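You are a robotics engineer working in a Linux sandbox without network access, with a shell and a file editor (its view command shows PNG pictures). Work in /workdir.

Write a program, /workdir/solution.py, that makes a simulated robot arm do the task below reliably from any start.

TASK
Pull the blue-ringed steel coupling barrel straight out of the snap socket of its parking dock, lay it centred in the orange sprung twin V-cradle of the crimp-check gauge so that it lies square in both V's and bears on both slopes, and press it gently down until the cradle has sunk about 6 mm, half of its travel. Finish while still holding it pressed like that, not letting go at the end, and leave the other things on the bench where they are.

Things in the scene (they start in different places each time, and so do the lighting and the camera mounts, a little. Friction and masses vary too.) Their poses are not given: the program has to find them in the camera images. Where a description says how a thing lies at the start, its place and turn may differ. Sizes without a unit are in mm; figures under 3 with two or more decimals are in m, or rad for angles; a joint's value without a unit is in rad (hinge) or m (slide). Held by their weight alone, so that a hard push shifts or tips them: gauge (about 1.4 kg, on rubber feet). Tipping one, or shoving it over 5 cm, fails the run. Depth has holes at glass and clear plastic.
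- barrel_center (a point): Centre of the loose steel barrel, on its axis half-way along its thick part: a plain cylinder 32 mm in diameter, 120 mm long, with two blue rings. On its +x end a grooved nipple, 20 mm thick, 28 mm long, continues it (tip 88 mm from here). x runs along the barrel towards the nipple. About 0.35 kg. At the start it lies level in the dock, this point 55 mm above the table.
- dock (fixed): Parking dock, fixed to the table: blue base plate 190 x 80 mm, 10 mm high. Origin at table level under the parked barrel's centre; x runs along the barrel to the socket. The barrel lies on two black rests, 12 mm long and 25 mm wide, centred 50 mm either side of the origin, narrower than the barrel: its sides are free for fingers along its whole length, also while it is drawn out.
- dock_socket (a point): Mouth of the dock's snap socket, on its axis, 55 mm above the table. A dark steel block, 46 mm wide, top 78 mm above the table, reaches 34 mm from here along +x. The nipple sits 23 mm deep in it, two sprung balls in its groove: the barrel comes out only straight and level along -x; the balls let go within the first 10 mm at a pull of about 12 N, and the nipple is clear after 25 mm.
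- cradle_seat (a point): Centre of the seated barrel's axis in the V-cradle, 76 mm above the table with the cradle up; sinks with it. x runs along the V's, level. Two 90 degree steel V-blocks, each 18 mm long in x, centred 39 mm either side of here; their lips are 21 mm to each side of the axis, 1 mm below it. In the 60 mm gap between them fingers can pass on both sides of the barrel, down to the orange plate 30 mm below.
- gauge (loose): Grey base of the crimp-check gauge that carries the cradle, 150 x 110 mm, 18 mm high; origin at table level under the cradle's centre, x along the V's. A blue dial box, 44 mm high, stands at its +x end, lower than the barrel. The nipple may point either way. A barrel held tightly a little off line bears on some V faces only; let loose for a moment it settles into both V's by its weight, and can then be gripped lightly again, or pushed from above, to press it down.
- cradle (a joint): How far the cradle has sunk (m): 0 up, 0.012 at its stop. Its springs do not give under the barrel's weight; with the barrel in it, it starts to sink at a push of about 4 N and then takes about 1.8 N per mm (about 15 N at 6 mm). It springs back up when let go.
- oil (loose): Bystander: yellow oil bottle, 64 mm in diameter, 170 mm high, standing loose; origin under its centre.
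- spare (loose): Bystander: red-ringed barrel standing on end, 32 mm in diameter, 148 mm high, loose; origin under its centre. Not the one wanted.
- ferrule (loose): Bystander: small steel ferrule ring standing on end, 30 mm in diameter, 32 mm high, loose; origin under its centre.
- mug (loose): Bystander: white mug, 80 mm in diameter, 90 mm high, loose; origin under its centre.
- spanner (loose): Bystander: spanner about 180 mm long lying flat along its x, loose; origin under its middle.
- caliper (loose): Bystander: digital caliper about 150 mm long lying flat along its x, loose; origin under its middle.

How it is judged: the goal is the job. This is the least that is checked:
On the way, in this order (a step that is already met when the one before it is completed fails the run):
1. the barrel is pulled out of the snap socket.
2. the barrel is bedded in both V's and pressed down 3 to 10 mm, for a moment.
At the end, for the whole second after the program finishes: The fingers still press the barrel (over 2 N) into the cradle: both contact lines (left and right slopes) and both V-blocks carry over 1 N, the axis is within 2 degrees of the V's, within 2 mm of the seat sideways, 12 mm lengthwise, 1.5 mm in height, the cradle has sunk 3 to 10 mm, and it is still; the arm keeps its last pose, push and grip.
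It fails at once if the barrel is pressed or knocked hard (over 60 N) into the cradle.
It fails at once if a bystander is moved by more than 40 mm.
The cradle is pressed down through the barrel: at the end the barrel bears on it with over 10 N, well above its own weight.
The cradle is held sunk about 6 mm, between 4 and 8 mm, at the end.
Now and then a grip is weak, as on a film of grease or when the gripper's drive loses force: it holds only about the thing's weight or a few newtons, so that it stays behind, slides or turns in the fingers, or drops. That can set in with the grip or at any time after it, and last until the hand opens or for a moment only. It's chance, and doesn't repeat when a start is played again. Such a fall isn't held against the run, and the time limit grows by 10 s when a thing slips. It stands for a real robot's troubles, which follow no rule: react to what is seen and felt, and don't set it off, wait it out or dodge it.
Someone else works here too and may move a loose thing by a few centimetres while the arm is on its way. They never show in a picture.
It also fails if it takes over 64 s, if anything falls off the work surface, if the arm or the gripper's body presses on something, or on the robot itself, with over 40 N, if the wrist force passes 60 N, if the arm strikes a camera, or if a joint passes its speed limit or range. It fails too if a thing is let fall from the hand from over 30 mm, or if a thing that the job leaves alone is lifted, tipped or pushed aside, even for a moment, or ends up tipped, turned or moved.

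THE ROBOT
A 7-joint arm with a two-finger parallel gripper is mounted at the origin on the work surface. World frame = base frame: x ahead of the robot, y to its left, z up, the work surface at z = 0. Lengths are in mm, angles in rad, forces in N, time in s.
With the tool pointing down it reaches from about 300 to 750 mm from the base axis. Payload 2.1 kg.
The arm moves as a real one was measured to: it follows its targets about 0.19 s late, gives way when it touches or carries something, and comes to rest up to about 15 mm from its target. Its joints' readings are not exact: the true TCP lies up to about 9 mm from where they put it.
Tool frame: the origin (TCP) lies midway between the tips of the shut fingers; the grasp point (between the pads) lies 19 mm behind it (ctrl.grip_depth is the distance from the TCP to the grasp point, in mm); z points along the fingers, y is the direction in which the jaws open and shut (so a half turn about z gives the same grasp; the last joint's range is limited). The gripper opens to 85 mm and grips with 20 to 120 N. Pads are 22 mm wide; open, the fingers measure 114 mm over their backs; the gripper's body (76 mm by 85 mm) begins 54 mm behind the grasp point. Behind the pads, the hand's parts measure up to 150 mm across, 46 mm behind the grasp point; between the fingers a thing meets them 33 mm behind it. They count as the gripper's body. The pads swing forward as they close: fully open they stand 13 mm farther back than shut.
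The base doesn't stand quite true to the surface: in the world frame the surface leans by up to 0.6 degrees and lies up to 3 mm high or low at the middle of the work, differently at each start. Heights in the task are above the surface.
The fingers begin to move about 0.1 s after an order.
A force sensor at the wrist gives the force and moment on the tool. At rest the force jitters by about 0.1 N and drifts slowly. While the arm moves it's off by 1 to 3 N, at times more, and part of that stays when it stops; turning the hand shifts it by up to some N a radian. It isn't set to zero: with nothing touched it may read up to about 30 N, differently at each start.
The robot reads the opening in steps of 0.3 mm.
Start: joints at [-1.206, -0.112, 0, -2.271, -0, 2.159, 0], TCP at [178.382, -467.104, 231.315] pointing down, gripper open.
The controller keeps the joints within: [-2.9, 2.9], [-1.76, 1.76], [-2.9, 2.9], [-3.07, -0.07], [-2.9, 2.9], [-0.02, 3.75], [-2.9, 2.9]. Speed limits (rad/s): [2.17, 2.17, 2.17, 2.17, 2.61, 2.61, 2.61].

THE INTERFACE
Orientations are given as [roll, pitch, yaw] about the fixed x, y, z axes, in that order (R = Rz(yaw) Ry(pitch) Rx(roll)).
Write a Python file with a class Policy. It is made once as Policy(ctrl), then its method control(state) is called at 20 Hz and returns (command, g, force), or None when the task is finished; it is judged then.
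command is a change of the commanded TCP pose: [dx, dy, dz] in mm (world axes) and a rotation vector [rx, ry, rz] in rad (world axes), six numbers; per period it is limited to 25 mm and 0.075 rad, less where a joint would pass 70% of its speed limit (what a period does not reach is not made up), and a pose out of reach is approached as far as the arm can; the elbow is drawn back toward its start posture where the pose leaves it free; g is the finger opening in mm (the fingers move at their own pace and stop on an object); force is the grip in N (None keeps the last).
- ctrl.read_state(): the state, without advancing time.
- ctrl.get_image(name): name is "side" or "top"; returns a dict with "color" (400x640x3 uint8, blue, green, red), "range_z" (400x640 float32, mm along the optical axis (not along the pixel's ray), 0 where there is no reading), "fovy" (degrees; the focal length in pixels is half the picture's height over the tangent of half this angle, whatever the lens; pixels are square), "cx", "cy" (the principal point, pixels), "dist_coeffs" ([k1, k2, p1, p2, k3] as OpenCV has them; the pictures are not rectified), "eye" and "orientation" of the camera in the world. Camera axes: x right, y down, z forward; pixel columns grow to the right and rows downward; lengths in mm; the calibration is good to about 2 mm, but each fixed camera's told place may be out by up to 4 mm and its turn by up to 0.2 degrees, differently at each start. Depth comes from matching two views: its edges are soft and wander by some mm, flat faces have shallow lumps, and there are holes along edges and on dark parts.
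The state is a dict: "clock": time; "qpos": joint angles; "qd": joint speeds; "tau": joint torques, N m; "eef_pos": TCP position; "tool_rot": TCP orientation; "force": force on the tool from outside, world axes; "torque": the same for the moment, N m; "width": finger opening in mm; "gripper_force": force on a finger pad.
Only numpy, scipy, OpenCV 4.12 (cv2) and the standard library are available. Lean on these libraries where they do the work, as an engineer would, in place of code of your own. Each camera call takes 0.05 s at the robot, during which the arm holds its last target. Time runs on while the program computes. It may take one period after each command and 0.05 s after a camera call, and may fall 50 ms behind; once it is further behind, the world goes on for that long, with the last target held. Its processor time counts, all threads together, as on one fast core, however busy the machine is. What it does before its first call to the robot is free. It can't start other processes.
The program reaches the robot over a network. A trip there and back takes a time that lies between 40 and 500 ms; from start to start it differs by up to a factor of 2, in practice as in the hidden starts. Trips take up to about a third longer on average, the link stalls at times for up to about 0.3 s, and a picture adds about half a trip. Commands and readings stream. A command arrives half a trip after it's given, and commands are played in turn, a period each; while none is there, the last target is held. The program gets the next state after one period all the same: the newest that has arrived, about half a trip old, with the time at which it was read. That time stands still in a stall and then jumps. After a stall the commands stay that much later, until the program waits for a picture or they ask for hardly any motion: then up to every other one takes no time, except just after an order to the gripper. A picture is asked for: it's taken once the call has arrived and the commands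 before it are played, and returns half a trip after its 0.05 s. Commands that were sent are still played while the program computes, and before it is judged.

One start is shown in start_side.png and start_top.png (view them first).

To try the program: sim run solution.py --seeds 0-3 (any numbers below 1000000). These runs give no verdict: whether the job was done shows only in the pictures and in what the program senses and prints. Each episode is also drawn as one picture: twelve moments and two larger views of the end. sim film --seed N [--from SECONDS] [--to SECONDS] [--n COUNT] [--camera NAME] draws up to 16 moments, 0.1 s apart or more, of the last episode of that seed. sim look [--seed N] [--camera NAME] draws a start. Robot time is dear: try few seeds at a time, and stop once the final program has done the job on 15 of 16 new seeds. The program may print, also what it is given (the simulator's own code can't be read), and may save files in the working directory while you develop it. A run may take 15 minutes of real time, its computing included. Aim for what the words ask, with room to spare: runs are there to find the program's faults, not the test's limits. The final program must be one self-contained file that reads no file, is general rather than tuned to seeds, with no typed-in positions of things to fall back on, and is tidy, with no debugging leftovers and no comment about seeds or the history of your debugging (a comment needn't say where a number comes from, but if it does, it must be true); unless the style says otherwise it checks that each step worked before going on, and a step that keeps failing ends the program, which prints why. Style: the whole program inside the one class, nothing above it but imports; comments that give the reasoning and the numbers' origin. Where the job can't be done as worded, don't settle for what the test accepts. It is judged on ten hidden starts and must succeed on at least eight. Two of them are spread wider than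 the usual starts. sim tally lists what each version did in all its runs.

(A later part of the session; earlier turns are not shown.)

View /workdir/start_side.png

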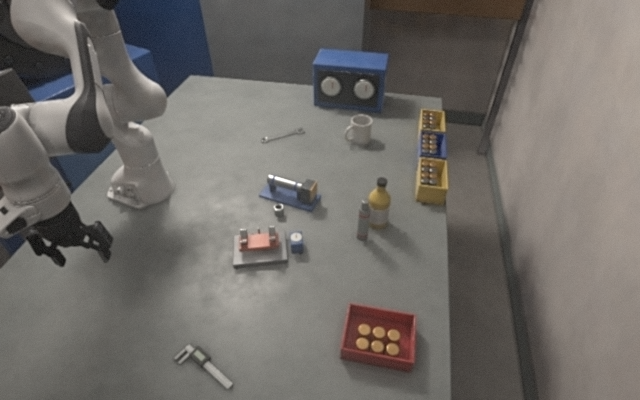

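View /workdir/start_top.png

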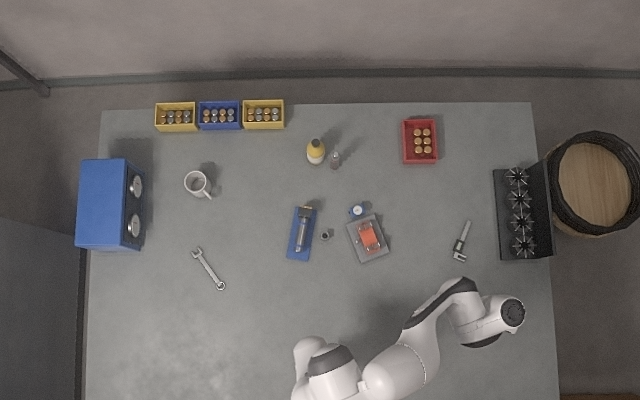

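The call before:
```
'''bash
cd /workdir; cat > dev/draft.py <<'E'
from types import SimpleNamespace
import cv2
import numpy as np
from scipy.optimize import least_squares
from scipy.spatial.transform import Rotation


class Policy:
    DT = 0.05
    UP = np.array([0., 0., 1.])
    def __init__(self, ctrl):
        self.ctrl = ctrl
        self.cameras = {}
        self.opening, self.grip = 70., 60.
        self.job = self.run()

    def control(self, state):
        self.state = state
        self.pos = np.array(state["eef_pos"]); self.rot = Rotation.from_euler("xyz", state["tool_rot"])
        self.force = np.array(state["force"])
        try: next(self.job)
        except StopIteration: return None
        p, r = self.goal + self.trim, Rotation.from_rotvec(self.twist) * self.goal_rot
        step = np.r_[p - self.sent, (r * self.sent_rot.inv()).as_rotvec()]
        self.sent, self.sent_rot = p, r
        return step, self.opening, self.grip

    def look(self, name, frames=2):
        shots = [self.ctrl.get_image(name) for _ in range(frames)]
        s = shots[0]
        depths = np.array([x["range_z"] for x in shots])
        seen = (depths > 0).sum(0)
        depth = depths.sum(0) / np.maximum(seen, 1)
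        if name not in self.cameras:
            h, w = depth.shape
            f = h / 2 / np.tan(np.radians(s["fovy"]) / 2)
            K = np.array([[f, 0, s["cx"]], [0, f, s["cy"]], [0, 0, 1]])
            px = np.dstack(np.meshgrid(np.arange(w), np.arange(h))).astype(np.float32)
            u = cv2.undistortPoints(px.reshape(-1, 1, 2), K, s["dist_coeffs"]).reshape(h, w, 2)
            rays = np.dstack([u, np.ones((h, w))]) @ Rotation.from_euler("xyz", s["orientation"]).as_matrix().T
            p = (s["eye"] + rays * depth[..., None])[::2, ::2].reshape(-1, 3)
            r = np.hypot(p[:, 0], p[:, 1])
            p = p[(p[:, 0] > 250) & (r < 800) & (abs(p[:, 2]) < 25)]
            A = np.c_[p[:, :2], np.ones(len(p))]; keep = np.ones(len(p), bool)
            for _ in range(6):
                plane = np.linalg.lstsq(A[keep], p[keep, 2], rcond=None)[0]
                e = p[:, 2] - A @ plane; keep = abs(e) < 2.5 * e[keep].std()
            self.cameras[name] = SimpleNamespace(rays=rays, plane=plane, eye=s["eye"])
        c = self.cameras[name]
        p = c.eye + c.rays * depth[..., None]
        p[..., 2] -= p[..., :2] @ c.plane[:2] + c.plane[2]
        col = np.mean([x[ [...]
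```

```text
seed 0: ran (52.58 s, 0.19 s of it while the program computed)
  peaks (forces smoothed over 0.04 s; joint_speed as a share of its limit): {'wrist_N': 27.88, 'joint_speed': 0.53}
  printed:
    [ 5.32830582e+02  1.97333530e+02 -4.78592401e-01] [ 6.05807400e+02 -1.96392060e+02  2.42754383e-01]
    log 02341679
seed 0 drawn, picture: /workdir/pics/film_7_0.png
1 run
0.00 go [ 177.9 -465.7  229.8] e [ 0.5 -0.5  0.1] s [ 0.5 -0.5  0.1] r [-0.0  0.0 -0.0] F [ 0.0  0.0  0.0] T [ 0.0  0.0  0.0] w 85.4 0
0.92 go [ 177.9 -465.7  229.8] e [ 11.4 -13.6   2.1] s [ 11.4 -13.6   2.1] r [-0.0  0.0 -1.0] F [ 0.1  0.0 -0.1] T [-0.1 -0.0  0.1] w 82.0 0
1.12 go [ 179.5 -462.7  227.5] e [ 32.4 -41.8   4.3] s [ 32.4 -41.8   4.3] r [-0.0  0.3 -2.8] F [-0.1 -1.1 -0.0] T [-0.9 -0.4 -0.1] w 70.0 0
1.32 go [ 192.0 -442.9  220.8] e [ 51.1 -71.1   4.4] s [ 51.1 -71.1   4.4] r [-0.1  1.3 -4.1] F [-0.1 -1.8 -0.8] T [-1.2 -0.9 -0.1] w 70.0 0
1.52 go [ 217.2 -402.6  215.3] e [ 62.0 -95.5   7.6] s [ 62.0 -95.5   7.6] r [-0.4  1.7 -5.3] F [-0.2 -0.1 -0.1] T [-0.8 -1.2 -0.1] w 70.0 0
1.72 go [ 251.9 -343.1  209.0] e [  63.3 -113.9   11.3] s [  63.3 -113.9   11.3] r [-0.3  1.9 -6.3] F [-0.6  0.5 -0.3] T [-0.7 -1.2 -0.2] w 70.0 0
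1.92 go [ 291.1 -269.9  200.8] e [  56.0 -126.8   13.8] s [  56.0 -126.8   13.8] r [-0.3  1.8 -6.9] F [ 0.6  0.2  0.4] T [-0.5 -1.1 -0.1] w 70.0 0
2.12 go [ 331.4 -189.1  191.5] e [  42.4 -133.6   15.3] s [  42.4 -133.6   15.3] r [-0.5  1.4 -7.1] F [-0.6 -1.2  0.9] T [-0.4 -0.9 -0.2] w 70.0 0
2.32 go [ 369.4 -108.0  183.2] e [  25.9 -135.4   17.3] s [  25.9 -135.4   17.3] r [-0.9  0.5 -6.9] F [-1.4  0.5  1.6] T [ 0.1 -0.8 -0.1] w 70.0 0
2.52 go [402.9 -30.4 174.7] e [   7.9 -130.7   17.8] s [   7.9 -130.7   17.8] r [-1.2 -0.7 -6.4] F [-1.2 -1.1 -0.5] T [-0.2 -0.0 -0.1] w 70.0 0
2.72 go [ 438.0   41.3  167.7] e [  -3.9 -113.6   18.1] s [  -3.9 -113.6   18.1] r [-1.0 -1.0 -5.4] F [-1.4  1.4 -1.4] T [ 0.3  0.3 -0.2] w 70.0 0
2.92 go [ 470.8  100.9  160.3] e [ -8.1 -89.0  15.8] s [ -8.1 -89.0  15.8] r [-1.1 -1.0 -3.9] F [-0.0  0.7 -0.4] T [ 0.5  0.2 -0.1] w 70.0 0
3.12 go [ 499.2  150.6  152.2] e [ -8.2 -54.1  10.4] s [ -8.2 -54.1  10.4] r [-0.3 -0.8 -2.1] F [-0.6  0.6 -0.6] T [ 0.3 -0.1 -0.1] w 70.0 0
3.31 go [ 518.2  183.6  144.8] e [ -6.6 -19.0   3.4] s [ -6.6 -19.0   3.4] r [ 0.6 -0.5 -0.5] F [-0.0 -0.0 -0.6] T [-0.0 -0.2 -0.3] w 70.0 0
3.52 go [ 527.8  197.2  139.2] e [-4.4 -2.5 -2.2] s [-4.4 -2.5 -2.2] r [ 1.0 -0.0  0.2] F [-1.0  0.4 -0.6] T [-0.4 -0.3 -0.2] w 70.0 0
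3.72 go [ 530.6  196.1  138.0] e [-1.4 -2.2 -3.4] s [-1.4 -2.2 -3.4] r [ 0.8 -0.2  0.1] F [-0.9 -0.6 -0.4] T [-1.1 -0.5 -0.2] w 70.0 0
3.92 go [ 531.8  194.9  137.2] e [ 0.2 -2.6 -4.2] s [ 0.1 -3.8 -6.1] r [ 0.5 -0.5  0.0] F [-0.9 -0.4 -0.4] T [-0.9 -0.3 -0.3] w 70.0 0
4.12 go [ 532.7  194.4  137.2] e [ 1.2 -2.7 -4.3] s [ 1.5 -5.2 -8.3] r [ 0.1 -0.7  0.1] F [-0.8 -0.5 -0.2] T [-0.8 -0.1 -0.2] w 70.0 0
4.32 go [ 533.8  194.9  139.1] e [ 2.0 -1.7 -2.4] s [ 3.1 -5.3 -7.9] r [-0.3 -0.7  0.0] F [-0.8 -0.3 -0.5] T [-0.6 -0.2 -0.3] w 70.0 0
4.52 go [ 534.3  196.7  140.8] e [ 1.6  0.1 -0.7] s [ 3.6 -3.7 -6.8] r [-0.4 -0.4 -0.4] F [-0.7 -0.5 -0.2] T [-0.7 -0.3 -0.3] w 70.0 0
4.72 go [ 534.3  198.2  141.3] e [ 1.0  1.4 -0.2] s [ 3.5 -1.9 -6.4] r [-0.3 -0.1 -0.5] F [-0.9 -0.5 -0.0] T [-0.5 -0.3 -0.3] w 70.0 0
4.92 go [ 534.2  198.4  140.7] e [ 0.7  1.6 -0.8] s [ 3.6 -1.0 -7.3] r [-0.1  0.1 -0.4] F [-0.8 -0.4 -0.2] T [-0.7 -0.6 -0.3] w 70.0 0
5.12 go [ 533.9  198.1  139.8] e [ 0.5  1.2 -1.7] s [ 3.7 -0.7 -8.8] r [-0.1  0.3 -0.1] F [-1.0 -0.7 -0.3] T [-0.6 -0.6 -0.4] w 70.0 0
5.94 down [ 534.5  198.0  141.6] e [ 1.2  1.3  2.7] s [ 4.5 -0.3 -4.9] r [-0.1  0.1  0.1] F [-0.7 -0.5 -0.4] T [-0.8 -0.6 -0.3] w 70.0 0
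6.13 down [ 534.5  197.8  141.6] e [  1.3   1.2  21.6] s [ 4.6 -0.5 14.0] r [-0.1  0.1  0.1] F [-0.9 -0.6 -0.3] T [-0.7 -0.5 -0.3] w 70.0 0
6.34 down [ 532.2  196.2  138.4] e [-0.0 -1.3 48.3] s [ 3.3 -2.9 40.7] r [-0.5  0.3  0.1] F [-0.8 -0.4  0.8] T [-0.3 -0.8 -0.2] w 70.0 0
6.54 down [ 528.4  196.0  119.4] e [-3.3 -3.2 57.6] s [ 0.0 -4.9 50.0] r [-0.7  0.7  0.2] F [-1.1 -1.2  0.6] T [-0.4 -0.7 -0.4] w 70.0 0
6.74 down [ 526.5  196.8   87.1] e [-5.4 -3.3 40.0] s [-2.0 -5.0 32.4] r [-0.5  1.2  0.1] F [-1.1 -0.8  0.1] T [-0.6 -0.8 -0.3] w 70.0 0
6.94 down [ 525.8  197.4   60.7] e [-6.3 -3.2 14.2] s [-3.0 -4.9  6.6] r [-0.4  1.7 -0.1] F [-0.9 -0.5 -0.4] T [-0.5 -1.1 -0.4] w 70.0 0
7.14 down [ 525.3  197.1   51.6] e [-6.5 -3.7  5.1] s [-3.2 -5.4 -2.5] r [-0.5  1.7 -0.1] F [-1.1 -0.2 -0.2] T [-0.4 -1.0 -0.4] w 70.0 0
7.34 down [ 525.9  196.9   51.4] e [-6.0 -3.6  4.9] s [-3.4 -5.6 -2.1] r [-0.6  1.5  0.0] F [-0.6 -0.3 -0.1] T [-0.4 -1.1 -0.3] w 70.0 0
7.54 down [ 526.2  196.4   51.1] e [-5.4 -3.9  4.7] s [-5.6 -7.7 -0.0] r [-0.7  1.3  0.0] F [-0.7  0.0 -0.3] T [-0.4 -0.8 -0.3] w 70.0 0
7.74 down [ 529.1  196.6   51.6] e [-2.9 -2.4  5.2] s [-5.0 -7.7  2.8] r [-0.5  0.8  0.1] F [-0.9 -0.0 -0.3] T [-0.4 -0.7 -0.2] w 70.0 0
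7.94 down [ 532.4  197.1   51.7] e [-0.3 -0.4  5.2] s [-2.9 -6.2  5.4] r [-0.1  0.2  0.1] F [-0.9 -0.4  0.0] T [-0.5 -0.6 -0.3] w 70.0 0
8.14 down [ 534.2  197.5   49.3] e [ 1.2  0.7  2.9] s [-1.1 -4.9  4.9] r [ 0.1 -0.2  0.1] F [-1.0 -0.4  0.1] T [-0.6 -0.4 -0.3] w 70.0 0
8.34 down [ 534.6  197.2   46.4] e [ 1.6  0.7 -0.0] s [ 0.0 -4.6  2.6] r [ 0.0 -0.3  0.2] F [-0.9 -0.9  0.6] T [-0.7 -0.4 -0.3] w 70.0 0
8.53 down [ 534.3  196.7   44.9] e [ 1.6  0.1 -1.5] s [ 0.8 -5.0  0.5] r [-0.1 -0.3  0.2] F [-0.8 -0.3 -0.1] T [-0.6 -0.3 -0.2] w 70.0 0
8.74 down [ 534.1  196.9   44.8] e [ 1.3  0.2 -1.7] s [ 1.2 -4.8 -0.5] r [-0.1 -0.3  0.0] F [-0.7 -0.4  0.1] T [-0.7 -0.4 -0.4] w 70.0 0
9.26 close [ 533.6  197.8   44.6] e [ 0.5  0.8 -1.9] s [ 0.5 -4.2 -0.8] r [ 0.0 -0.1 -0.2] F [-0.9 -0.7  0.1] T [-0.8 -0.4 -0.2] w 70.0 0
9.45 close [ 533.7  197.7   44.6] e [ 0.6  0.7 -1.9] s [ 0.6 -4.3 -0.9] r [ 0.0 -0.1 -0.2] F [-0.9 -0.7 -0.0] T [-0.9 -0.4 -0.3] w 70.0 0
9.66 close [ 533.6  197.7   44.5] e [ 0.5  0.7 -2.0] s [ 0.6 -4.3 -1.0] r [ 0.0 -0.1 -0.2] F [-0.7 -0.9 -0.0] T [-0.9 -0.5 -0.2] w 70.0 0
9.86 close [ 533.5  197.8   44.4] e [ 0.4  0.7 -2.1] s [ 0.4 -4.3 -1.1] r [ 0.0 -0.1 -0.2] F [-0.9 -0.9 -0.1] T [-0.9 -0.4 -0.3] w 52.9 0
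10.06 close [ 533.5  197.7   44.4] e [ 0.4  0.7 -2.1] s [ 0.5 -4.3 -1.1] r [ 0.0 -0.1 -0.2] F [-0.8 -0.7  0.1] T [-0.8 -0.4 -0.4] w 49.0 0
10.26 close [ 533.5  197.7   44.3] e [ 0.4  0.6 -2.2] s [ 0.4 -4.4 -1.2] r [ 0.0 -0.0 -0.2] F [-0.9 -0.9  0.0] T [-0.9 -0.5 -0.3] w 45.1 0
10.46 close [ 533.4  197.7   44.2] e [ 0.4  0.6 -2.2] s [ 0.4 -4.4 -1.2] r [ 0.0 -0.0 -0.2] F [-0.8 -0.8  0.1] T [-0.8 -0.5 -0.3] w 41.1 0
10.66 close [ 533.4  197.7   44.2] e [ 0.3  0.6 -2.3] s [ 0.3 -4.4 -1.3] r [ 0.0 -0.0 -0.2] F [-0.6 -0.8  0.1] T [-0.8 -0.5 -0.4] w 36.9 0
10.86 close [ 533.4  197.2   44.1] e [ 0.6  0.2 -2.4] s [ 0.6 -4.8 -1.4] r [-0.0 -0.0 -0.2] F [-1.6 -1.8  1.0] T [-3.4  1.5 -0.3] w 33.0 1
11.05 close [ 533.3  196.8   44.1] e [ 0.7 -0.2 -2.4] s [ 0.7 -5.3 -1.4] r [-0.0 -0.0 -0.2] F [-1.8 -2.0  2.3] T [-5.1  2.6 -0.2] w 30.4 59
11.26 close [ 533.4  196.8   44.1] e [ 0.7 -0.1 -2.4] s [ 0.7 -5.1 -1.4] r [-0.0 -0.0 -0.2] F [-1.9 -2.3  3.3] T [-5.2  2.4 -0.2] w 30.4 59
11.46 close [ 533.3  196.8   44.0] e [ 0.7 -0.1 -2.4] s [ 0.7 -5.1 -1.4] r [-0.1 -0.0 -0.2] F [-1.8 -2.2  3.3] T [-5.2  2.4 -0.1] w 30.4 59
11.66 close [ 533.3  196.8   44.1] e [ 0.7  0.0 -2.4] s [ 0.7 -5.0 -1.4] r [-0.0 -0.0 -0.2] F [-1.9 -2.2  3.3] T [-5.0  2.4 -0.1] w 30.4 59
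11.86 close [ 533.4  196.8   44.1] e [ 0.7  0.1 -2.4] s [ 0.8 -4.9 -1.4] r [-0.0 -0.0 -0.2] F [-1.9 -2.0  3.3] T [-4.8  2.4 -0.2] w 30.4 59
12.06 pull [ 533.3  196.8   44.1] e [ 1.2  0.1 -2.4] s [ 1.2 -4.9 -1.4] r [-0.0 -0.0 -0.2] F [-1.8 -2.0  3.2] T [-4.8  2.3 -0.3] w 30.4 59
12.26 pull [ 533.3  196.8   44.1] e [ 3.2  0.1 -2.4] s [ 3.2 -4.9 -1.4] r [-0.0 -0.0 -0.2] F [-1.8 -2.0  3.1] T [-4.8  2.1 -0.1] w 30.4 59
12.46 pull [ 533.3  196.8   44.1] e [ 6.7  0.1 -2.4] s [ 6.7 -4.9 -1.4] r [-0.1 -0.0 -0.2] F [-1.5 -2.3  3.0] T [-5.6  0.9 -0.4] w 30.4 59
12.66 pull [ 533.2  196.8   44.0] e [11.4  0.1 -2.5] s [11.4 -4.9 -1.4] r [-0.1 -0.1 -0.1] F [-0.0 -2.2  2.8] T [-5.7 -2.1 -0.7] w 30.4 59
12.86 pull [ 532.8  197.1   44.0] e [16.6  0.1 -2.4] s [16.6 -4.9 -1.4] r [-0.1 -0.1 -0.1] F [ 1.1 -2.3  2.5] T [-5.6 -4.8 -0.8] w 30.4 59
13.05 pull [ 531.5  197.8   44.0] e [21.1  0.1 -2.4] s [21.1 -4.9 -1.4] r [ 0.0 -0.3  0.1] F [ 3.7 -2.3  1.9] T [ -5.1 -10.4  -1.4] w 30.4 59
13.26 pull [ 529.1  199.2   43.5] e [24.4  0.3 -3.0] s [24.5 -4.7 -2.0] r [ 0.1 -0.5  0.3] F [ 2.0 -1.8  1.0] T [-4.0 -7.2 -0.7] w 31.2 28
13.46 pull [ 528.3  199.8   43.5] e [29.0  0.5 -3.0] s [29.0 -4.5 -2.0] r [ 0.4 -0.8  0.4] F [ 6.7 -2.0  0.4] T [ -4.7 -19.7  -1.2] w 30.4 60
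13.66 pull [ 528.1  200.0   43.5] e [33.5  0.5 -3.0] s [33.6 -4.5 -2.0] r [ 0.7 -1.1  0.4] F [ 9.6 -2.2 -0.5] T [ -4.7 -25.7  -1.2] w 30.4 59
13.86 pull [ 527.9  200.2   43.5] e [36.8  0.7 -3.0] s [36.8 -4.4 -2.0] r [ 0.9 -1.4  0.4] F [11.8 -1.9 -1.0] T [ -4.6 -30.6  -1.0] w 30.4 59
14.06 pull [ 527.8  200.4   43.5] e [38.7  0.8 -3.0] s [38.7 -4.2 -2.0] r [ 1.1 -1.7  0.4] F [13.2 -1.4 -1.7] T [ -4.7 -34.8  -1.0] w 30.4 59
14.26 pull [ 527.6  200.7   43.8] e [38.9  0.9 -2.7] s [38.9 -4.1 -1.7] r [ 1.2 -1.8  0.3] F [14.3 -1.5 -2.7] T [ -3.7 -37.4  -0.8] w 30.4 59
14.46 pull [ 526.9  201.1   43.7] e [38.0  1.0 -2.7] s [38.0 -4.0 -1.7] r [ 1.2 -1.9  0.3] F [11.9 -2.0  0.0] T [ -4.7 -29.6  -0.9] w 30.4 60
14.65 pull [ 517.4  206.3   43.7] e [27.2  1.2 -2.8] s [27.2 -3.8 -1.8] r [ 1.0 -1.6  0.5] F [ 3.4 -3.1  2.6] T [-7.6 -9.4 -1.7] w 30.4 60
15.20 lift [ 503.1  214.3   43.5] e [10.8  1.7 -8.7] s [10.9 -3.3 -7.7] r [ 0.7 -1.0  1.0] F [ 0.8 -2.3  2.5] T [-5.4 -3.1 -0.3] w 30.4 60
15.40 lift [ 503.2  214.3   43.6] e [ 10.9   1.7 -30.9] s [ 10.9  -3.3 -29.8] r [ 0.7 -1.0  1.0] F [ 0.4 -2.1  0.0] T [-5.1 -2.1 -0.3] w 30.4 60
15.60 lift [ 500.6  214.8   46.0] e [  8.4   1.0 -57.5] s [  8.4  -4.0 -56.5] r [ 0.4 -0.7  0.9] F [-0.3 -0.6 -5.0] T [-0.9  0.5 -0.3] w 30.4 60
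15.80 lift [ 498.7  215.6   66.3] e [  6.3   0.9 -59.4] s [  6.3  -4.1 -58.4] r [ 0.2 -0.5  0.9] F [-0.9  0.0 -4.7] T [-0.6  0.5 -0.3] w 30.4 60
16.00 carry [ 498.9  215.5   98.0] e [  5.9   1.5 -33.4] s [  5.9  -3.5 -32.4] r [ 0.4 -0.7  0.8] F [-0.9 -0.5 -2.6] T [-0.7  0.2 -0.3] w 30.4 60
16.20 carry [ 498.3  215.2  117.7] e [ -7.8  16.2 -13.1] s [ -7.9  11.2 -12.1] r [ 0.5 -0.9 -1.2] F [-0.7 -0.7 -3.2] T [-0.8  0.6 -0.3] w 30.4 60
16.40 carry [ 498.4  213.1  119.7] e [-32.3  51.1  -9.7] s [-32.8  46.1  -8.7] r [ 0.4 -0.9 -5.3] F [-2.3  0.2 -3.8] T [ 0.6  2.0 -0.3] w 30.4 60
16.60 carry [ 506.2  187.3  118.0] e [-44.6  86.7  -9.6] s [-45.6  81.8  -8.5] r [ 0.1 -0.8 -8.8] F [-1.1 -0.6 -4.0] T [-0.8  0.2 -0.2] w 30.4 60
16.80 carry [ 518.4  143.7  116.5] e [-44.6 118.8  -8.7] s [-46.3 114.1  -7.7] r [ -0.1  -0.6 -12.2] F [-1.1  1.6 -3.9] T [ 1.0  1.1 -0.3] w 30.4 60
17.00 carry [ 532.2   78.9  116.7] e [-35.4 132.0  -6.3] s [-37.6 127.5  -5.3] r [ -0.1  -0.5 -13.5] F [-1.3  0.2 -3.9] T [-0.2  0.5 -0.5] w 30.4 60
17.20 carry [ 546.7    3.1  117.1] e [-24.7 124.8  -3.8] s [-27.4 120.7  -2.7] r [ -0.1  -0.8 -13.0] F [-1.1 -1.2 -4.2] T [-1.5  0.9 -0.4] w 30.4 60
17.39 carry [562.7 -65.8 116.3] e [-15.1 106.1  -3.0] s [-18.2 102.2  -2.0] r [ -0.2  -0.9 -11.2] F [-1.4 -0.4 -4.2] T [-2.2  1.1 -0.5] w 30.4 60
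17.60 carry [ 579.4 -129.6  114.0] e [-9.9 67.7 -4.6] s [-13.2  63.9  -3.6] r [-0.3 -0.8 -7.3] F [-1.2 -0.2 -5.2] T [-2.9  0.9 -0.7] w 30.4 59
17.80 carry [ 591.5 -174.7  111.1] e [-8.7 24.5 -7.3] s [-12.0  20.7  -6.3] r [-0.4 -0.6 -3.2] F [-1.3 -1.6 -3.2] T [-3.5  0.9 -0.6] w 30.4 59
18.00 carry [ 598.6 -196.9  108.6] e [-7.1  1.2 -9.9] s [-10.4  -2.5  -8.8] r [-0.5 -0.4 -1.1] F [-1.8 -1.0 -3.9] T [-3.8  0.8 -0.8] w 30.4 59
18.20 carry [ 602.1 -195.9  107.4] e [ -3.4   1.4 -11.0] s [ -6.7  -2.4 -10.0] r [-0.3 -0.4 -0.5] F [-1.9 -0.8 -4.5] T [-2.3  0.7 -0.6] w 30.4 60
18.40 carry [ 603.6 -192.1  107.5] e [ -1.1   4.7 -10.9] s [ -5.3   2.8 -15.2] r [-0.1 -0.5 -0.2] F [-1.4 -0.4 -3.8] T [-2.0  0.7 -0.6] w 30.4 60
18.60 carry [ 603.7 -192.0  108.3] e [ -1.0   4.8 -10.1] s [ -5.6   5.1 -19.5] r [ 0.1 -0.5 -0.3] F [-1.8 -0.2 -4.0] T [-2.3  1.0 -0.7] w 30.4 60
18.80 carry [ 605.3 -193.3  112.9] e [ 0.2  3.1 -5.6] s [ -4.6   5.3 -18.5] r [ 0.4 -0.4 -0.4] F [-1.5  0.2 -3.8] T [-2.4  0.8 -0.6] w 30.4 60
19.00 carry [ 607.3 -194.7  118.0] e [ 1.8  1.3 -0.5] s [ -2.4   4.4 -14.5] r [ 0.6 -0.4 -0.4] F [-1.7 -0.8 -3.9] T [-2.8  0.8 -0.8] w 30.4 60
19.20 carry [ 608.5 -195.6  121.0] e [ 2.8  0.1  2.6] s [ -0.1   3.5 -10.7] r [ 0.7 -0.4 -0.3] F [-1.6 -0.0 -3.6] T [-2.6  0.6 -0.6] w 30.4 60
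19.40 carry [ 608.4 -196.5  121.4] e [ 2.5 -0.7  3.0] s [ 0.8  2.5 -8.9] r [ 0.5 -0.2  0.0] F [-1.8 -0.3 -4.4] T [-2.5  0.8 -0.7] w 30.4 60
19.60 carry [ 608.1 -197.1  121.3] e [ 2.0 -1.3  2.9] s [ 1.4  1.4 -7.6] r [ 0.2 -0.0  0.4] F [-1.0  0.1 -3.9] T [-2.4  0.3 -0.7] w 30.4 60
20.47 lower [ 606.9 -197.4  120.2] e [ 0.8 -1.3  4.0] s [ 0.6  1.0 -5.7] r [ 0.1  0.2  0.8] F [-1.4 -0.1 -3.7] T [-2.2  0.3 -0.6] w 30.4 60
20.67 lower [ 606.8 -197.4  120.1] e [ 0.7 -1.2 18.6] s [ 0.6  1.1  8.8] r [ 0.1  0.3  0.8] F [-1.1 -0.1 -3.6] T [-2.3  0.1 -0.7] w 30.4 60
20.87 lower [ 604.3 -196.5  114.6] e [-1.5  0.3 27.8] s [-1.7  2.6 18.1] r [ 0.4  0.7  0.8] F [-1.3 -0.5 -3.2] T [-2.6 -0.1 -0.7] w 30.4 60
21.07 lower [ 601.5 -195.9   99.1] e [-4.1  1.5 14.7] s [-4.3  3.8  4.9] r [ 0.7  1.2  0.8] F [-1.4 -0.7 -3.4] T [-2.7 -0.2 -0.8] w 30.4 60
21.27 lower [ 600.9 -196.0   86.2] e [-4.7  1.6  1.7] s [-4.9  3.9 -8.0] r [ 0.8  1.5  0.9] F [-1.1 -0.2 -4.3] T [-2.9 -0.4 -0.8] w 30.4 60
21.47 lower [ 601.1 -196.0   84.7] e [-4.5  1.6  0.3] s [-4.7  3.9 -9.5] r [ 0.8  1.5  0.9] F [-1.6  0.1 -3.8] T [-2.6 -0.2 -0.7] w 30.4 60
21.67 lower [ 601.2 -196.0   84.8] e [-4.4  1.5  0.3] s [-6.7  4.6 -9.3] r [ 0.8  1.4  1.0] F [-1.3  0.2 -4.0] T [-2.6 -0.4 -0.7] w 30.4 60
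21.87 lower [ 603.2 -196.6   85.3] e [-2.6  0.5  0.9] s [-6.6  4.0 -8.4] r [ 0.6  1.0  0.9] F [-1.4 -0.2 -3.2] T [-2.5 -0.1 -0.6] w 30.4 60
22.07 lower [ 606.5 -197.3   85.9] e [ 0.4 -1.0  1.5] s [-3.9  2.3 -7.2] r [ 0.2  0.4  0.5] F [-1.3 -0.3 -3.3] T [-2.5  0.0 -0.6] w 30.4 60
22.27 lower [ 607.9 -197.2   84.9] e [ 1.8 -1.3  0.4] s [-1.8  1.4 -7.8] r [-0.0 -0.0  0.1] F [-1.6  0.0 -3.7] T [-2.3  0.6 -0.7] w 30.4 59
22.78 lower [ 607.3 -196.7   82.8] e [ 1.4 -0.7 -1.7] s [-2.2  2.0 -9.9] r [-0.1 -0.2 -0.2] F [-1.3 -0.3 -3.9] T [-2.3  0.5 -0.6] w 30.4 59
22.98 touch [ 607.3 -196.7   82.8] e [ 1.4 -0.7 -0.7] s [-2.2  2.0 -8.9] r [-0.1 -0.2 -0.2] F [-1.4 -0.2 -3.9] T [-2.2  0.5 -0.6] w 30.4 59
23.18 touch [ 607.3 -196.7   82.7] e [ 1.4 -0.6  1.3] s [-2.2  2.1 -7.0] r [-0.1 -0.2 -0.2] F [-1.6 -0.2 -3.8] T [-2.2  0.6 -0.6] w 30.4 59
23.38 touch [ 607.0 -196.5   82.0] e [ 1.1 -0.4  2.5] s [-2.5  2.3 -5.7] r [-0.1 -0.2 -0.2] F [-1.5 -0.2 -3.8] T [-2.2  0.7 -0.8] w 30.4 59
23.58 touch [ 606.3 -196.4   80.8] e [ 0.5 -0.1  3.4] s [-3.1  2.6 -4.9] r [-0.1 -0.2 -0.2] F [-1.2 -0.4 -3.8] T [-2.3  0.5 -0.6] w 30.4 59
23.78 touch [ 605.6 -196.1   79.7] e [-0.1  0.3  4.2] s [-3.7  3.0 -4.0] r [-0.1 -0.2 -0.2] F [-1.3 -0.4 -3.6] T [-2.3  0.5 -0.6] w 30.4 60
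< truncated lines 113-133 >
... 50.0 0
28.18 open [ 606.9 -197.4   53.0] e [ 0.8 -1.2  8.1] s [-2.8  1.4 -0.1] r [-0.7 -0.5 -0.1] F [-1.7 -0.2  0.1] T [-2.0  0.1 -0.7] w 50.0 0
28.93 open [ 607.0 -197.4   53.1] e [ 0.9 -1.3 -0.6] s [-2.7  1.4 -8.9] r [-0.7 -0.5 -0.1] F [-1.6 -0.2  0.0] T [-1.8  0.2 -0.6] w 50.0 0
29.14 open [ 607.0 -197.4   53.1] e [  0.9  -1.2 -21.8] s [ -2.7   1.4 -30.0] r [-0.7 -0.5 -0.1] F [-1.5 -0.3 -0.2] T [-1.9  0.3 -0.6] w 50.0 0
29.34 open [ 610.5 -198.5   61.2] e [  4.0  -3.2 -34.9] s [  0.4  -0.5 -43.2] r [-1.0 -1.1 -0.1] F [-1.5  0.3 -0.3] T [-1.7  0.4 -0.6] w 50.0 0
29.54 open [ 613.7 -199.3   83.3] e [  7.0  -4.7 -21.6] s [  3.4  -2.0 -29.9] r [-1.3 -1.7 -0.1] F [-1.6  0.9 -0.7] T [-1.6  0.5 -0.5] w 50.0 0
29.74 open [ 613.9 -199.1  104.1] e [ 7.2 -4.6 -0.9] s [ 3.6 -1.9 -9.1] r [-1.4 -2.0 -0.1] F [-1.1  0.2  0.5] T [-1.4  0.5 -0.6] w 50.0 0
29.94 open [ 613.8 -199.0  109.3] e [ 7.1 -4.4  4.3] s [ 3.5 -1.7 -3.9] r [-1.4 -2.0 -0.1] F [-1.4  0.1 -0.6] T [-1.7  0.7 -0.7] w 25.4 0
30.14 open [ 613.5 -198.9  109.2] e [ 6.8 -4.2  4.2] s [ 4.9 -2.6 -3.0] r [-1.4 -2.0 -0.1] F [-1.5 -0.1  0.1] T [-1.6  0.6 -0.7] w 0.0 0
30.34 open [ 612.8 -198.7  108.9] e [ 6.2 -3.9  4.0] s [ 7.5 -4.2 -1.3] r [-1.3 -1.8 -0.1] F [-1.2 -0.3 -0.4] T [-1.6  0.7 -0.7] w 0.0 0
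30.54 open [ 611.5 -198.3  108.4] e [ 5.0 -3.2  3.5] s [ 9.0 -5.2  0.0] r [-1.2 -1.6 -0.1] F [-1.3 -0.5  0.1] T [-1.8  0.3 -0.6] w 0.0 0
30.74 open [ 607.0 -197.0  106.8] e [ 1.0 -0.9  1.9] s [ 6.2 -3.8 -0.4] r [-0.7 -0.8 -0.1] F [-1.7  0.5  0.1] T [-1.8  0.2 -0.7] w 0.0 0
31.42 open [ 598.5 -194.5  105.5] e [-6.7  3.6  0.5] s [-1.6  0.8 -1.4] r [ 0.5  0.9 -0.2] F [-1.1 -0.4 -0.1] T [-2.5 -0.5 -0.8] w 0.0 0
31.62 open [ 598.4 -194.5  105.4] e [-6.7  3.6  0.4] s [-1.7  0.8 -1.5] r [ 0.5  0.9 -0.2] F [-1.3 -0.4 -0.1] T [-2.4 -0.6 -0.8] w 0.0 0
31.82 press [ 598.4 -194.4  105.3] e [-6.7  3.7  1.8] s [-1.6  0.8 -0.1] r [ 0.5  0.9 -0.2] F [-1.1 -0.4 -0.0] T [-2.4 -0.5 -0.7] w 0.0 0
32.02 press [ 598.3 -194.4  104.9] e [-6.8  3.8  2.8] s [-1.8  0.9  0.8] r [ 0.5  1.0 -0.1] F [-1.1 -0.2  0.1] T [-2.4 -0.6 -0.8] w 0.0 0
32.22 press [ 598.0 -194.3  104.2] e [-7.1  3.9  3.5] s [-2.0  1.0  1.5] r [ 0.5  1.0 -0.2] F [-1.3 -0.3  0.1] T [-2.4 -0.5 -0.7] w 0.0 0
32.42 press [ 597.7 -194.2  103.3] e [-7.3  4.1  3.9] s [-2.3  1.2  2.0] r [ 0.6  1.1 -0.2] F [-1.4 -0.1  0.2] T [-2.4 -0.6 -0.8] w 0.0 0
32.62 press [ 597.3 -194.1  102.0] e [-7.7  4.3  4.0] s [-2.7  1.4  2.1] r [ 0.6  1.2 -0.2] F [-1.6 -0.7  0.1] T [-2.6 -0.4 -0.6] w 0.0 0
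32.82 press [ 596.8 -194.0  100.7] e [-8.1  4.5  4.1] s [-3.1  1.6  2.2] r [ 0.7  1.3 -0.2] F [-1.7 -0.4  0.5] T [-2.4 -0.5 -0.7] w 0.0 0
33.02 press [ 596.4 -193.8   99.4] e [-8.5  4.7  4.3] s [-3.4  1.8  2.3] r [ 0.8  1.4 -0.2] F [-1.8 -0.2  0.3] T [-2.4 -0.5 -0.7] w 0.0 0
33.22 press [ 596.2 -193.8   98.4] e [-8.7  4.8  4.6] s [-3.6  1.9  2.7] r [ 0.8  1.5 -0.2] F [-1.4 -0.2  1.3] T [-2.5 -0.3 -0.7] w 0.0 0
33.41 press [ 596.3 -193.8   98.3] e [-8.6  4.8  6.0] s [-3.6  1.9  4.1] r [ 0.8  1.5 -0.2] F [-1.7 -0.0  1.5] T [-1.8  0.4 -0.8] w -0.0 1
33.62 press [ 596.2 -193.8   98.2] e [-8.7  4.8  7.3] s [-3.6  1.9  5.4] r [ 0.8  1.5 -0.2] F [-1.7  0.1  2.0] T [-1.9  0.4 -0.8] w -0.0 1
33.82 press [ 596.2 -193.9   98.2] e [-8.7  4.8  8.6] s [-3.7  1.9  6.7] r [ 0.8  1.5 -0.2] F [-1.7  0.0  2.8] T [-1.9  0.4 -0.8] w -0.0 1
34.02 press [ 596.2 -193.9   98.1] e [-8.7  4.7 10.0] s [-3.6  1.9  8.0] r [ 0.8  1.5 -0.2] F [-1.9  0.1  3.5] T [-1.8  0.6 -0.7] w -0.0 2
34.22 press [ 596.2 -193.9   98.0] e [-8.7  4.8 11.3] s [-3.7  1.9  9.4] r [ 0.8  1.5 -0.2] F [-2.0  0.1  4.1] T [-1.5  0.8 -0.7] w -0.0 2
34.42 press [ 596.2 -193.8   97.8] e [-8.7  4.8 12.5] s [-3.7  1.9 10.5] r [ 0.8  1.5 -0.2] F [-1.8 -0.1  4.5] T [-1.6  0.7 -0.7] w -0.0 2
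34.62 press [ 596.2 -193.9   97.4] e [-8.7  4.8 13.5] s [-3.7  1.9 11.6] r [ 0.8  1.5 -0.2] F [-1.9  0.0  5.1] T [-1.6  0.9 -0.8] w -0.0 2
34.82 press [ 596.2 -193.8   97.1] e [-8.7  4.8 14.6] s [-3.7  1.9 12.6] r [ 0.8  1.5 -0.2] F [-1.8  0.1  5.8] T [-1.5  0.9 -0.7] w -0.0 2
35.02 press [ 596.2 -193.8   96.8] e [-8.7  4.8 15.7] s [-3.7  1.9 13.7] r [ 0.9  1.6 -0.2] F [-1.8  0.1  5.9] T [-1.3  1.1 -0.8] w -0.0 3
35.22 press [ 596.2 -193.8   96.5] e [-8.7  4.8 16.7] s [-3.7  1.9 14.8] r [ 0.9  1.6 -0.2] F [-1.9  0.1  6.4] T [-1.4  1.2 -0.7] w -0.0 3
35.42 press [ 596.2 -193.8   96.1] e [-8.7  4.8 17.8] s [-3.7  1.9 15.9] r [ 0.9  1.6 -0.2] F [-2.0 -0.0  6.8] T [-1.4  1.4 -0.7] w -0.0 3
35.62 press [ 596.1 -193.9   95.8] e [-8.8  4.8 18.9] s [-3.7  1.9 16.9] r [ 0.9  1.6 -0.2] F [-2.1 -0.0  7.4] T [-1.3  1.5 -0.7] w -0.0 3
35.82 press [ 596.1 -193.8   95.4] e [-8.8  4.8 19.9] s [-3.7  1.9 18.0] r [ 0.9  1.6 -0.2] F [-2.3  0.0  7.9] T [-1.2  1.6 -0.7] w -0.0 4
36.02 press [ 596.1 -193.8   95.1] e [-8.8  4.8 21.0] s [-3.8  2.0 19.0] r [ 0.9  1.7 -0.2] F [-2.4 -0.0  8.8] T [-0.9  2.0 -0.8] w -0.0 4
36.22 press [ 596.2 -193.8   94.8] e [-8.7  4.8 22.1] s [-3.7  1.9 20.1] r [ 0.9  1.7 -0.2] F [-2.4  0.2  9.4] T [-0.5  2.3 -0.8] w -0.0 4
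36.42 press [ 596.2 -193.8   94.4] e [-8.8  4.8 23.1] s [-3.7  1.9 21.1] r [ 0.9  1.7 -0.2] F [-2.7  0.6  9.7] T [-0.2  3.0 -0.7] w -0.0 5
36.61 press [ 596.2 -193.9   94.0] e [-8.8  4.8 24.1] s [-3.7  1.9 22.1] r [ 0.9  1.7 -0.2] F [-2.8  0.7 10.2] T [ 0.2  3.7 -0.7] w -0.0 5
36.82 press [ 596.2 -193.8   93.7] e [-8.7  4.8 25.1] s [-3.7  1.9 23.2] r [ 0.9  1.7 -0.2] F [-3.0  0.7 11.0] T [ 0.6  4.3 -0.7] w -0.0 5
37.02 press [ 596.2 -193.9   93.3] e [-8.7  4.8 26.2] s [-3.7  1.9 24.2] r [ 0.9  1.7 -0.2] F [-3.0  0.9 11.5] T [ 0.9  4.8 -0.7] w -0.0 5
37.22 press [ 596.2 -193.9   92.9] e [-8.7  4.8 27.2] s [-3.7  1.9 25.2] r [ 0.9  1.7 -0.2] F [-3.3  0.8 12.2] T [ 1.2  5.3 -0.8] w -0.0 6
37.42 press [ 596.2 -193.9   92.6] e [-8.7  4.8 28.2] s [-3.7  1.9 26.3] r [ 0.9  1.7 -0.2] F [-3.4  0.9 12.8] T [ 1.5  5.9 -0.7] w -0.0 6
37.62 press [ 596.2 -193.9   92.2] e [-8.7  4.8 29.2] s [-3.7  1.9 27.3] r [ 0.9  1.7 -0.2] F [-3.6  0.8 13.2] T [ 2.0  6.5 -0.8] w -0.0 6
37.82 press [ 596.2 -193.9   91.9] e [-8.7  4.7 30.3] s [-3.6  1.9 28.4] r [ 0.9  1.7 -0.2] F [-3.9  1.1 14.0] T [ 2.4  7.2 -0.8] w -0.0 7
38.02 press [ 596.2 -193.9   91.5] e [-8.7  4.8 29.9] s [-3.6  1.9 28.0] r [ 0.9  1.7 -0.2] F [-4.2  1.4 14.6] T [ 2.7  7.8 -0.8] w -0.0 7
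38.22 press [ 596.2 -193.9   91.1] e [-8.7  4.7 29.6] s [-3.6  1.9 27.6] r [ 0.9  1.7 -0.2] F [-4.2  1.1 15.0] T [ 2.9  8.2 -0.8] w -0.0 7
38.42 press [ 596.3 -193.9   91.1] e [-8.7  4.7 29.5] s [-3.6  1.8 27.6] r [ 0.9  1.7 -0.2] F [-4.2  1.2 15.1] T [ 3.0  8.2 -0.9] w -0.0 7
38.62 press [ 596.2 -193.9   91.1] e [-8.7  4.7 29.5] s [-3.6  1.9 27.6] r [ 0.9  1.7 -0.2] F [-4.2  1.2 15.1] T [ 3.0  8.2 -0.7] w -0.0 7
38.82 press [ 596.3 -193.9   91.1] e [-8.7  4.8 29.5] s [-3.6  1.9 27.6] r [ 0.9  1.7 -0.2] F [-4.1  1.2 15.0] T [ 3.0  8.3 -0.9] w -0.0 7
39.02 press [ 596.3 -193.9   91.1] e [-8.7  4.7 29.5] s [-3.6  1.9 27.6] r [ 0.9  1.7 -0.2] F [-4.1  1.2 15.0] T [ 3.0  8.2 -0.7] w -0.0 7
39.22 press [ 596.3 -193.9   91.1] e [-8.7  4.7 29.5] s [-3.6  1.9 27.6] r [ 0.9  1.7 -0.2] F [-4.2  1.3 15.1] T [ 3.0  8.2 -0.8] w -0.0 7
39.42 press [ 596.3 -193.9   91.1] e [-8.7  4.7 29.6] s [-3.6  1.8 27.6] r [ 0.9  1.7 -0.2] F [-4.1  1.2 15.0] T [ 3.0  8.2 -0.8] w -0.0 7
39.62 press [ 596.2 -193.9   91.1] e [-8.7  4.7 29.5] s [-3.7  1.8 27.6] r [ 0.9  1.7 -0.2] F [-4.0  1.1 15.2] T [ 2.9  8.3 -0.8] w -0.0 7
39.82 more [ 596.2 -193.9   91.1] e [-8.7  4.7 29.8] s [-3.7  1.8 27.9] r [ 0.9  1.7 -0.2] F [-4.1  1.2 15.1] T [ 3.0  8.4 -0.8] w -0.0 7
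40.33 more [ 596.3 -193.9   91.1] e [-8.7  4.7 31.0] s [-3.6  1.8 29.1] r [ 0.9  1.7 -0.2] F [-4.1  1.2 15.0] T [ 2.9  8.3 -0.8] w -0.0 7
40.53 more [ 596.3 -193.9   90.8] e [-8.7  4.7 31.9] s [-3.6  1.8 30.0] r [ 0.9  1.7 -0.2] F [-4.2  1.5 15.7] T [ 3.4  8.7 -0.7] w -0.0 7
40.73 more [ 596.3 -193.9   90.5] e [-8.7  4.7 32.8] s [-3.6  1.8 30.9] r [ 0.9  1.7 -0.2] F [-4.5  1.7 16.2] T [ 3.8  9.3 -0.7] w -0.0 8
40.93 more [ 596.4 -193.6   90.1] e [-8.5  5.0 33.6] s [-3.4  2.1 31.7] r [ 0.9  1.7 -0.1] F [-4.6  2.5 16.6] T [ 5.2  9.1 -0.9] w -0.0 8
41.13 more [ 596.8 -191.9   89.3] e [-7.6  6.5 34.0] s [-2.6  3.6 32.1] r [ 1.0  1.7  0.0] F [-3.8  3.7 16.2] T [ 9.0  6.9 -1.0] w -0.0 8
41.33 more [ 597.3 -185.1   85.1] e [-5.5 13.0 31.1] s [-0.5 10.1 29.1] r [ 1.4  1.9  0.4] F [-2.2  6.8 11.8] T [14.9  3.2 -1.3] w -0.0 6
41.53 more [ 597.8 -181.7   80.2] e [-4.2 16.2 27.4] s [  0.8  13.3  25.4] r [ 1.6  2.0  0.5] F [-2.9  8.5 13.3] T [21.2  4.2 -1.7] w -0.0 7
41.73 more [ 597.3 -177.1   74.4] e [-3.6 20.8 22.8] s [  1.5  17.9  20.8] r [ 1.9  2.2  0.6] F [-1.0  8.8  6.3] T [21.7 -1.5 -1.9] w -0.0 5
41.93 more [ 595.4 -176.8   59.9] e [-5.4 21.6  9.5] s [-0.4 18.7  7.6] r [ 2.2  2.6  0.6] F [-1.1  6.5  2.4] T [15.6 -1.3 -1.7] w -0.0 4
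42.13 more [ 595.1 -176.8   56.7] e [-5.7 21.6  7.4] s [-0.7 18.8  5.5] r [ 2.2  2.7  0.6] F [-2.6  8.3  5.4] T [17.6  2.4 -1.6] w -0.0 5
42.33 more [ 595.1 -176.7   56.7] e [-5.7 21.7  8.6] s [-0.7 18.8  6.7] r [ 2.2  2.7  0.6] F [-2.9  8.4  5.7] T [18.0  2.8 -1.7] w -0.0 5
42.53 more [ 595.1 -176.7   56.7] e [-5.7 21.7  9.8] s [-0.6 18.8  7.9] r [ 2.2  2.7  0.6] F [-2.8  8.4  5.7] T [18.1  2.6 -1.7] w -0.0 5
42.73 more [ 595.1 -176.7   56.7] e [-5.7 21.7 11.0] s [-0.6 18.8  9.1] r [ 2.2  2.7  0.6] F [-2.8  8.4  5.7] T [18.0  2.6 -1.7] w -0.0 5
42.93 more [ 595.1 -176.7   56.7] e [-5.7 21.7 12.3] s [-0.6 18.8 10.3] r [ 2.2  2.7  0.6] F [-2.8  8.5  5.8] T [18.1  2.7 -1.6] w -0.0 5
43.13 more [ 595.1 -176.7   56.6] e [-5.7 21.7 13.4] s [-0.7 18.8 11.4] r [ 2.2  2.7  0.6] F [-2.5  8.3  5.9] T [17.7  1.9 -1.7] w -0.0 5
43.33 more [ 595.0 -176.7   56.4] e [-5.7 21.7 14.3] s [-0.7 18.8 12.4] r [ 2.2  2.7  0.6] F [-2.3  8.5  6.3] T [18.0  1.7 -1.7] w -0.0 5
43.53 more [ 595.0 -176.7   56.0] e [-5.7 21.7 15.2] s [-0.7 18.8 13.3] r [ 2.2  2.7  0.6] F [-2.6  8.9  6.9] T [18.7  2.2 -1.8] w -0.0 5
43.73 more [ 595.0 -176.7   55.7] e [-5.7 21.7 16.1] s [-0.7 18.8 14.1] r [ 2.2  2.7  0.6] F [-2.8  9.3  7.5] T [19.2  2.4 -1.7] w -0.0 5
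43.88 more [ 595.0 -176.7   55.5] e [-5.7 21.7 17.1] s [-0.7 18.8 15.1] r [ 2.2  2.7  0.6] F [-2.7  9.2  7.8] T [19.5  2.5 -1.8] w -0.0 5
44.13 more [ 595.0 -176.7   55.2] e [-5.7 21.7 17.9] s [-0.7 18.8 16.0] r [ 2.2  2.7  0.6] F [-2.8  9.2  8.3] T [19.8  2.9 -1.7] w -0.0 6
44.33 more [ 595.0 -176.7   54.9] e [-5.7 21.7 18.9] s [-0.7 18.8 16.9] r [ 2.2  2.7  0.6] F [-3.2  9.3  8.6] T [20.0  3.3 -1.8] w -0.0 6
44.53 more [ 595.1 -176.6   54.6] e [-5.7 21.8 19.7] s [-0.7 18.9 17.8] r [ 2.2  2.6  0.6] F [-3.0  9.5  9.2] T [20.2  3.4 -1.7] w -0.0 6
44.73 more [ 595.1 -176.7   54.3] e [-5.7 21.7 20.6] s [-0.7 18.8 18.7] r [ 2.2  2.6  0.6] F [-3.4  9.6  9.6] T [20.2  3.8 -1.8] w -0.0 6
44.93 more [ 595.1 -176.6   53.9] e [-5.7 21.8 21.5] s [-0.6 18.9 19.5] r [ 2.2  2.6  0.6] F [-3.3  9.8 10.1] T [20.5  4.2 -1.8] w -0.0 7
45.13 more [ 595.1 -176.6   53.6] e [-5.7 21.8 22.4] s [-0.6 18.9 20.4] r [ 2.2  2.6  0.6] F [-3.6  9.5 10.7] T [20.5  4.5 -1.8] w -0.0 7
45.33 more [ 595.1 -176.6   53.3] e [-5.7 21.8 23.2] s [-0.6 18.9 21.3] r [ 2.2  2.6  0.6] F [-3.6  9.8 11.1] T [20.7  5.0 -1.8] w -0.0 7
45.53 more [ 595.1 -176.6   53.0] e [-5.6 21.8 24.1] s [-0.6 18.9 22.2] r [ 2.2  2.6  0.6] F [-3.9  9.7 11.6] T [20.8  5.4 -1.9] w -0.0 7
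45.73 more [ 595.1 -176.6   52.6] e [-5.6 21.8 25.0] s [-0.6 18.9 23.0] r [ 2.2  2.6  0.6] F [-4.0 10.0 12.3] T [21.1  5.8 -1.9] w -0.0 8
45.92 more [ 595.1 -176.5   52.3] e [-5.6 21.8 25.9] s [-0.6 18.9 23.9] r [ 2.2  2.5  0.6] F [-4.1 10.2 12.8] T [21.4  6.1 -1.8] w -0.0 8
46.13 more [ 595.1 -176.5   51.9] e [-5.6 21.9 26.7] s [-0.6 19.0 24.7] r [ 2.1  2.5  0.6] F [-4.2 10.4 13.4] T [21.6  6.4 -2.0] w -0.0 8
46.33 more [ 595.1 -176.4   51.6] e [-5.5 22.0 27.6] s [-0.5 19.1 25.6] r [ 2.1  2.5  0.6] F [-4.4 10.5 13.7] T [21.8  6.7 -2.0] w -0.0 8
46.53 more [ 595.2 -176.3   51.2] e [-5.5 22.1 28.3] s [-0.5 19.2 26.4] r [ 2.1  2.5  0.5] F [-4.7 10.5 14.2] T [22.0  7.1 -2.0] w -0.0 9
46.73 more [ 595.2 -176.3   50.9] e [-5.5 22.0 29.3] s [-0.4 19.1 27.3] r [ 2.1  2.5  0.5] F [-4.8 10.6 14.7] T [22.0  7.5 -2.1] w -0.0 9
46.93 more [ 595.2 -176.1   50.5] e [-5.4 22.2 30.0] s [-0.3 19.4 28.1] r [ 2.1  2.5  0.5] F [-4.6 10.9 15.3] T [22.4  7.6 -2.2] w -0.0 9
47.13 more [ 595.3 -176.1   50.1] e [-5.4 22.2 30.9] s [-0.3 19.3 29.0] r [ 2.1  2.4  0.5] F [-4.8 11.1 15.8] T [22.7  7.9 -2.3] w -0.0 9
47.33 more [ 595.3 -176.0   49.8] e [-5.3 22.3 31.8] s [-0.3 19.4 29.8] r [ 2.1  2.4  0.5] F [-4.9 11.3 16.4] T [23.1  8.2 -2.2] w -0.0 10
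47.53 more [ 595.3 -175.8   49.3] e [-5.2 22.5 32.5] s [-0.2 19.6 30.5] r [ 2.1  2.4  0.5] F [-5.1 11.1 16.7] T [23.2  8.6 -2.5] w -0.0 10
47.73 more [ 595.3 -175.9   49.1] e [-5.2 22.5 33.4] s [-0.2 19.6 31.5] r [ 2.1  2.4  0.5] F [-5.3 11.4 17.2] T [23.4  8.9 -2.4] w -0.0 10
47.93 more [ 595.4 -175.7   48.6] e [-5.1 22.6 34.2] s [-0.1 19.7 32.2] r [ 2.1  2.4  0.4] F [-5.0 11.5 17.7] T [23.5  9.1 -2.5] w -0.0 10
48.13 more [ 595.4 -175.6   48.2] e [-5.1 22.7 35.0] s [-0.1 19.8 33.1] r [ 2.1  2.4  0.4] F [-5.4 11.5 18.2] T [23.7  9.5 -2.5] w -0.0 11
48.33 more [ 595.4 -175.6   48.0] e [-5.1 22.7 35.9] s [-0.1 19.8 34.0] r [ 2.1  2.4  0.4] F [-5.5 11.5 18.9] T [23.9 10.0 -2.5] w -0.0 11
48.53 more [ 595.5 -175.5   47.6] e [-5.0 22.8 36.7] s [  0.0  19.9  34.8] r [ 2.1  2.3  0.4] F [-5.8 11.7 19.2] T [24.2 10.3 -2.6] w -0.0 11
48.73 more [ 595.5 -175.5   47.3] e [-5.0 22.8 37.6] s [  0.0  19.9  35.7] r [ 2.1  2.3  0.4] F [-5.7 11.9 19.8] T [24.6 10.5 -2.7] w -0.0 11
48.93 more [ 595.5 -175.5   47.0] e [-5.0 22.8 38.5] s [  0.0  19.9  36.6] r [ 2.1  2.3  0.4] F [-5.7 12.1 20.3] T [24.7 11.0 -2.7] w -0.0 11
49.13 more [ 595.5 -175.4   46.6] e [-4.9 22.8 39.4] s [  0.1  19.9  37.4] r [ 2.1  2.3  0.4] F [-6.2 12.2 21.1] T [24.7 11.5 -2.7] w -0.0 11
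49.33 more [ 595.5 -175.5   46.3] e [-4.9 22.8 40.3] s [  0.1  19.9  38.3] r [ 2.1  2.3  0.4] F [-6.1 12.5 21.5] T [25.2 11.8 -2.7] w -0.0 12
49.53 more [ 595.5 -175.5   46.0] e [-5.0 22.8 41.1] s [  0.1  19.9  39.2] r [ 2.1  2.3  0.4] F [-6.4 12.5 21.9] T [25.3 12.2 -2.7] w -0.0 12
49.73 more [ 595.5 -175.4   45.7] e [-4.9 22.8 42.0] s [  0.1  19.9  40.1] r [ 2.0  2.3  0.4] F [-6.4 12.6 22.4] T [25.5 12.5 -2.7] w -0.0 12
49.93 more [ 595.5 -175.4   45.4] e [-4.9 22.8 42.9] s [  0.1  19.9  41.0] r [ 2.0  2.3  0.3] F [-6.6 12.5 22.8] T [25.6 13.0 -2.7] w -0.0 12
50.13 more [ 595.5 -175.4   45.1] e [-4.9 22.9 43.5] s [  0.1  20.0  41.6] r [ 2.0  2.3  0.3] F [-6.5 12.7 23.3] T [25.8 13.4 -2.7] w -0.0 12
50.33 more [ 595.6 -175.4   44.8] e [-4.9 22.8 43.2] s [  0.2  20.0  41.3] r [ 2.0  2.3  0.3] F [-6.9 12.8 23.9] T [26.1 13.8 -2.7] w -0.0 12
50.53 more [ 595.6 -175.4   44.6] e [-4.9 22.8 43.1] s [  0.1  19.9  41.1] r [ 2.0  2.3  0.3] F [-6.9 12.9 24.0] T [26.2 14.1 -2.7] w -0.0 13
50.73 more [ 595.6 -175.4   44.6] e [-4.9 22.8 43.1] s [  0.1  19.9  41.1] r [ 2.0  2.3  0.3] F [-7.0 12.9 24.1] T [26.1 14.0 -2.8] w -0.0 13
```

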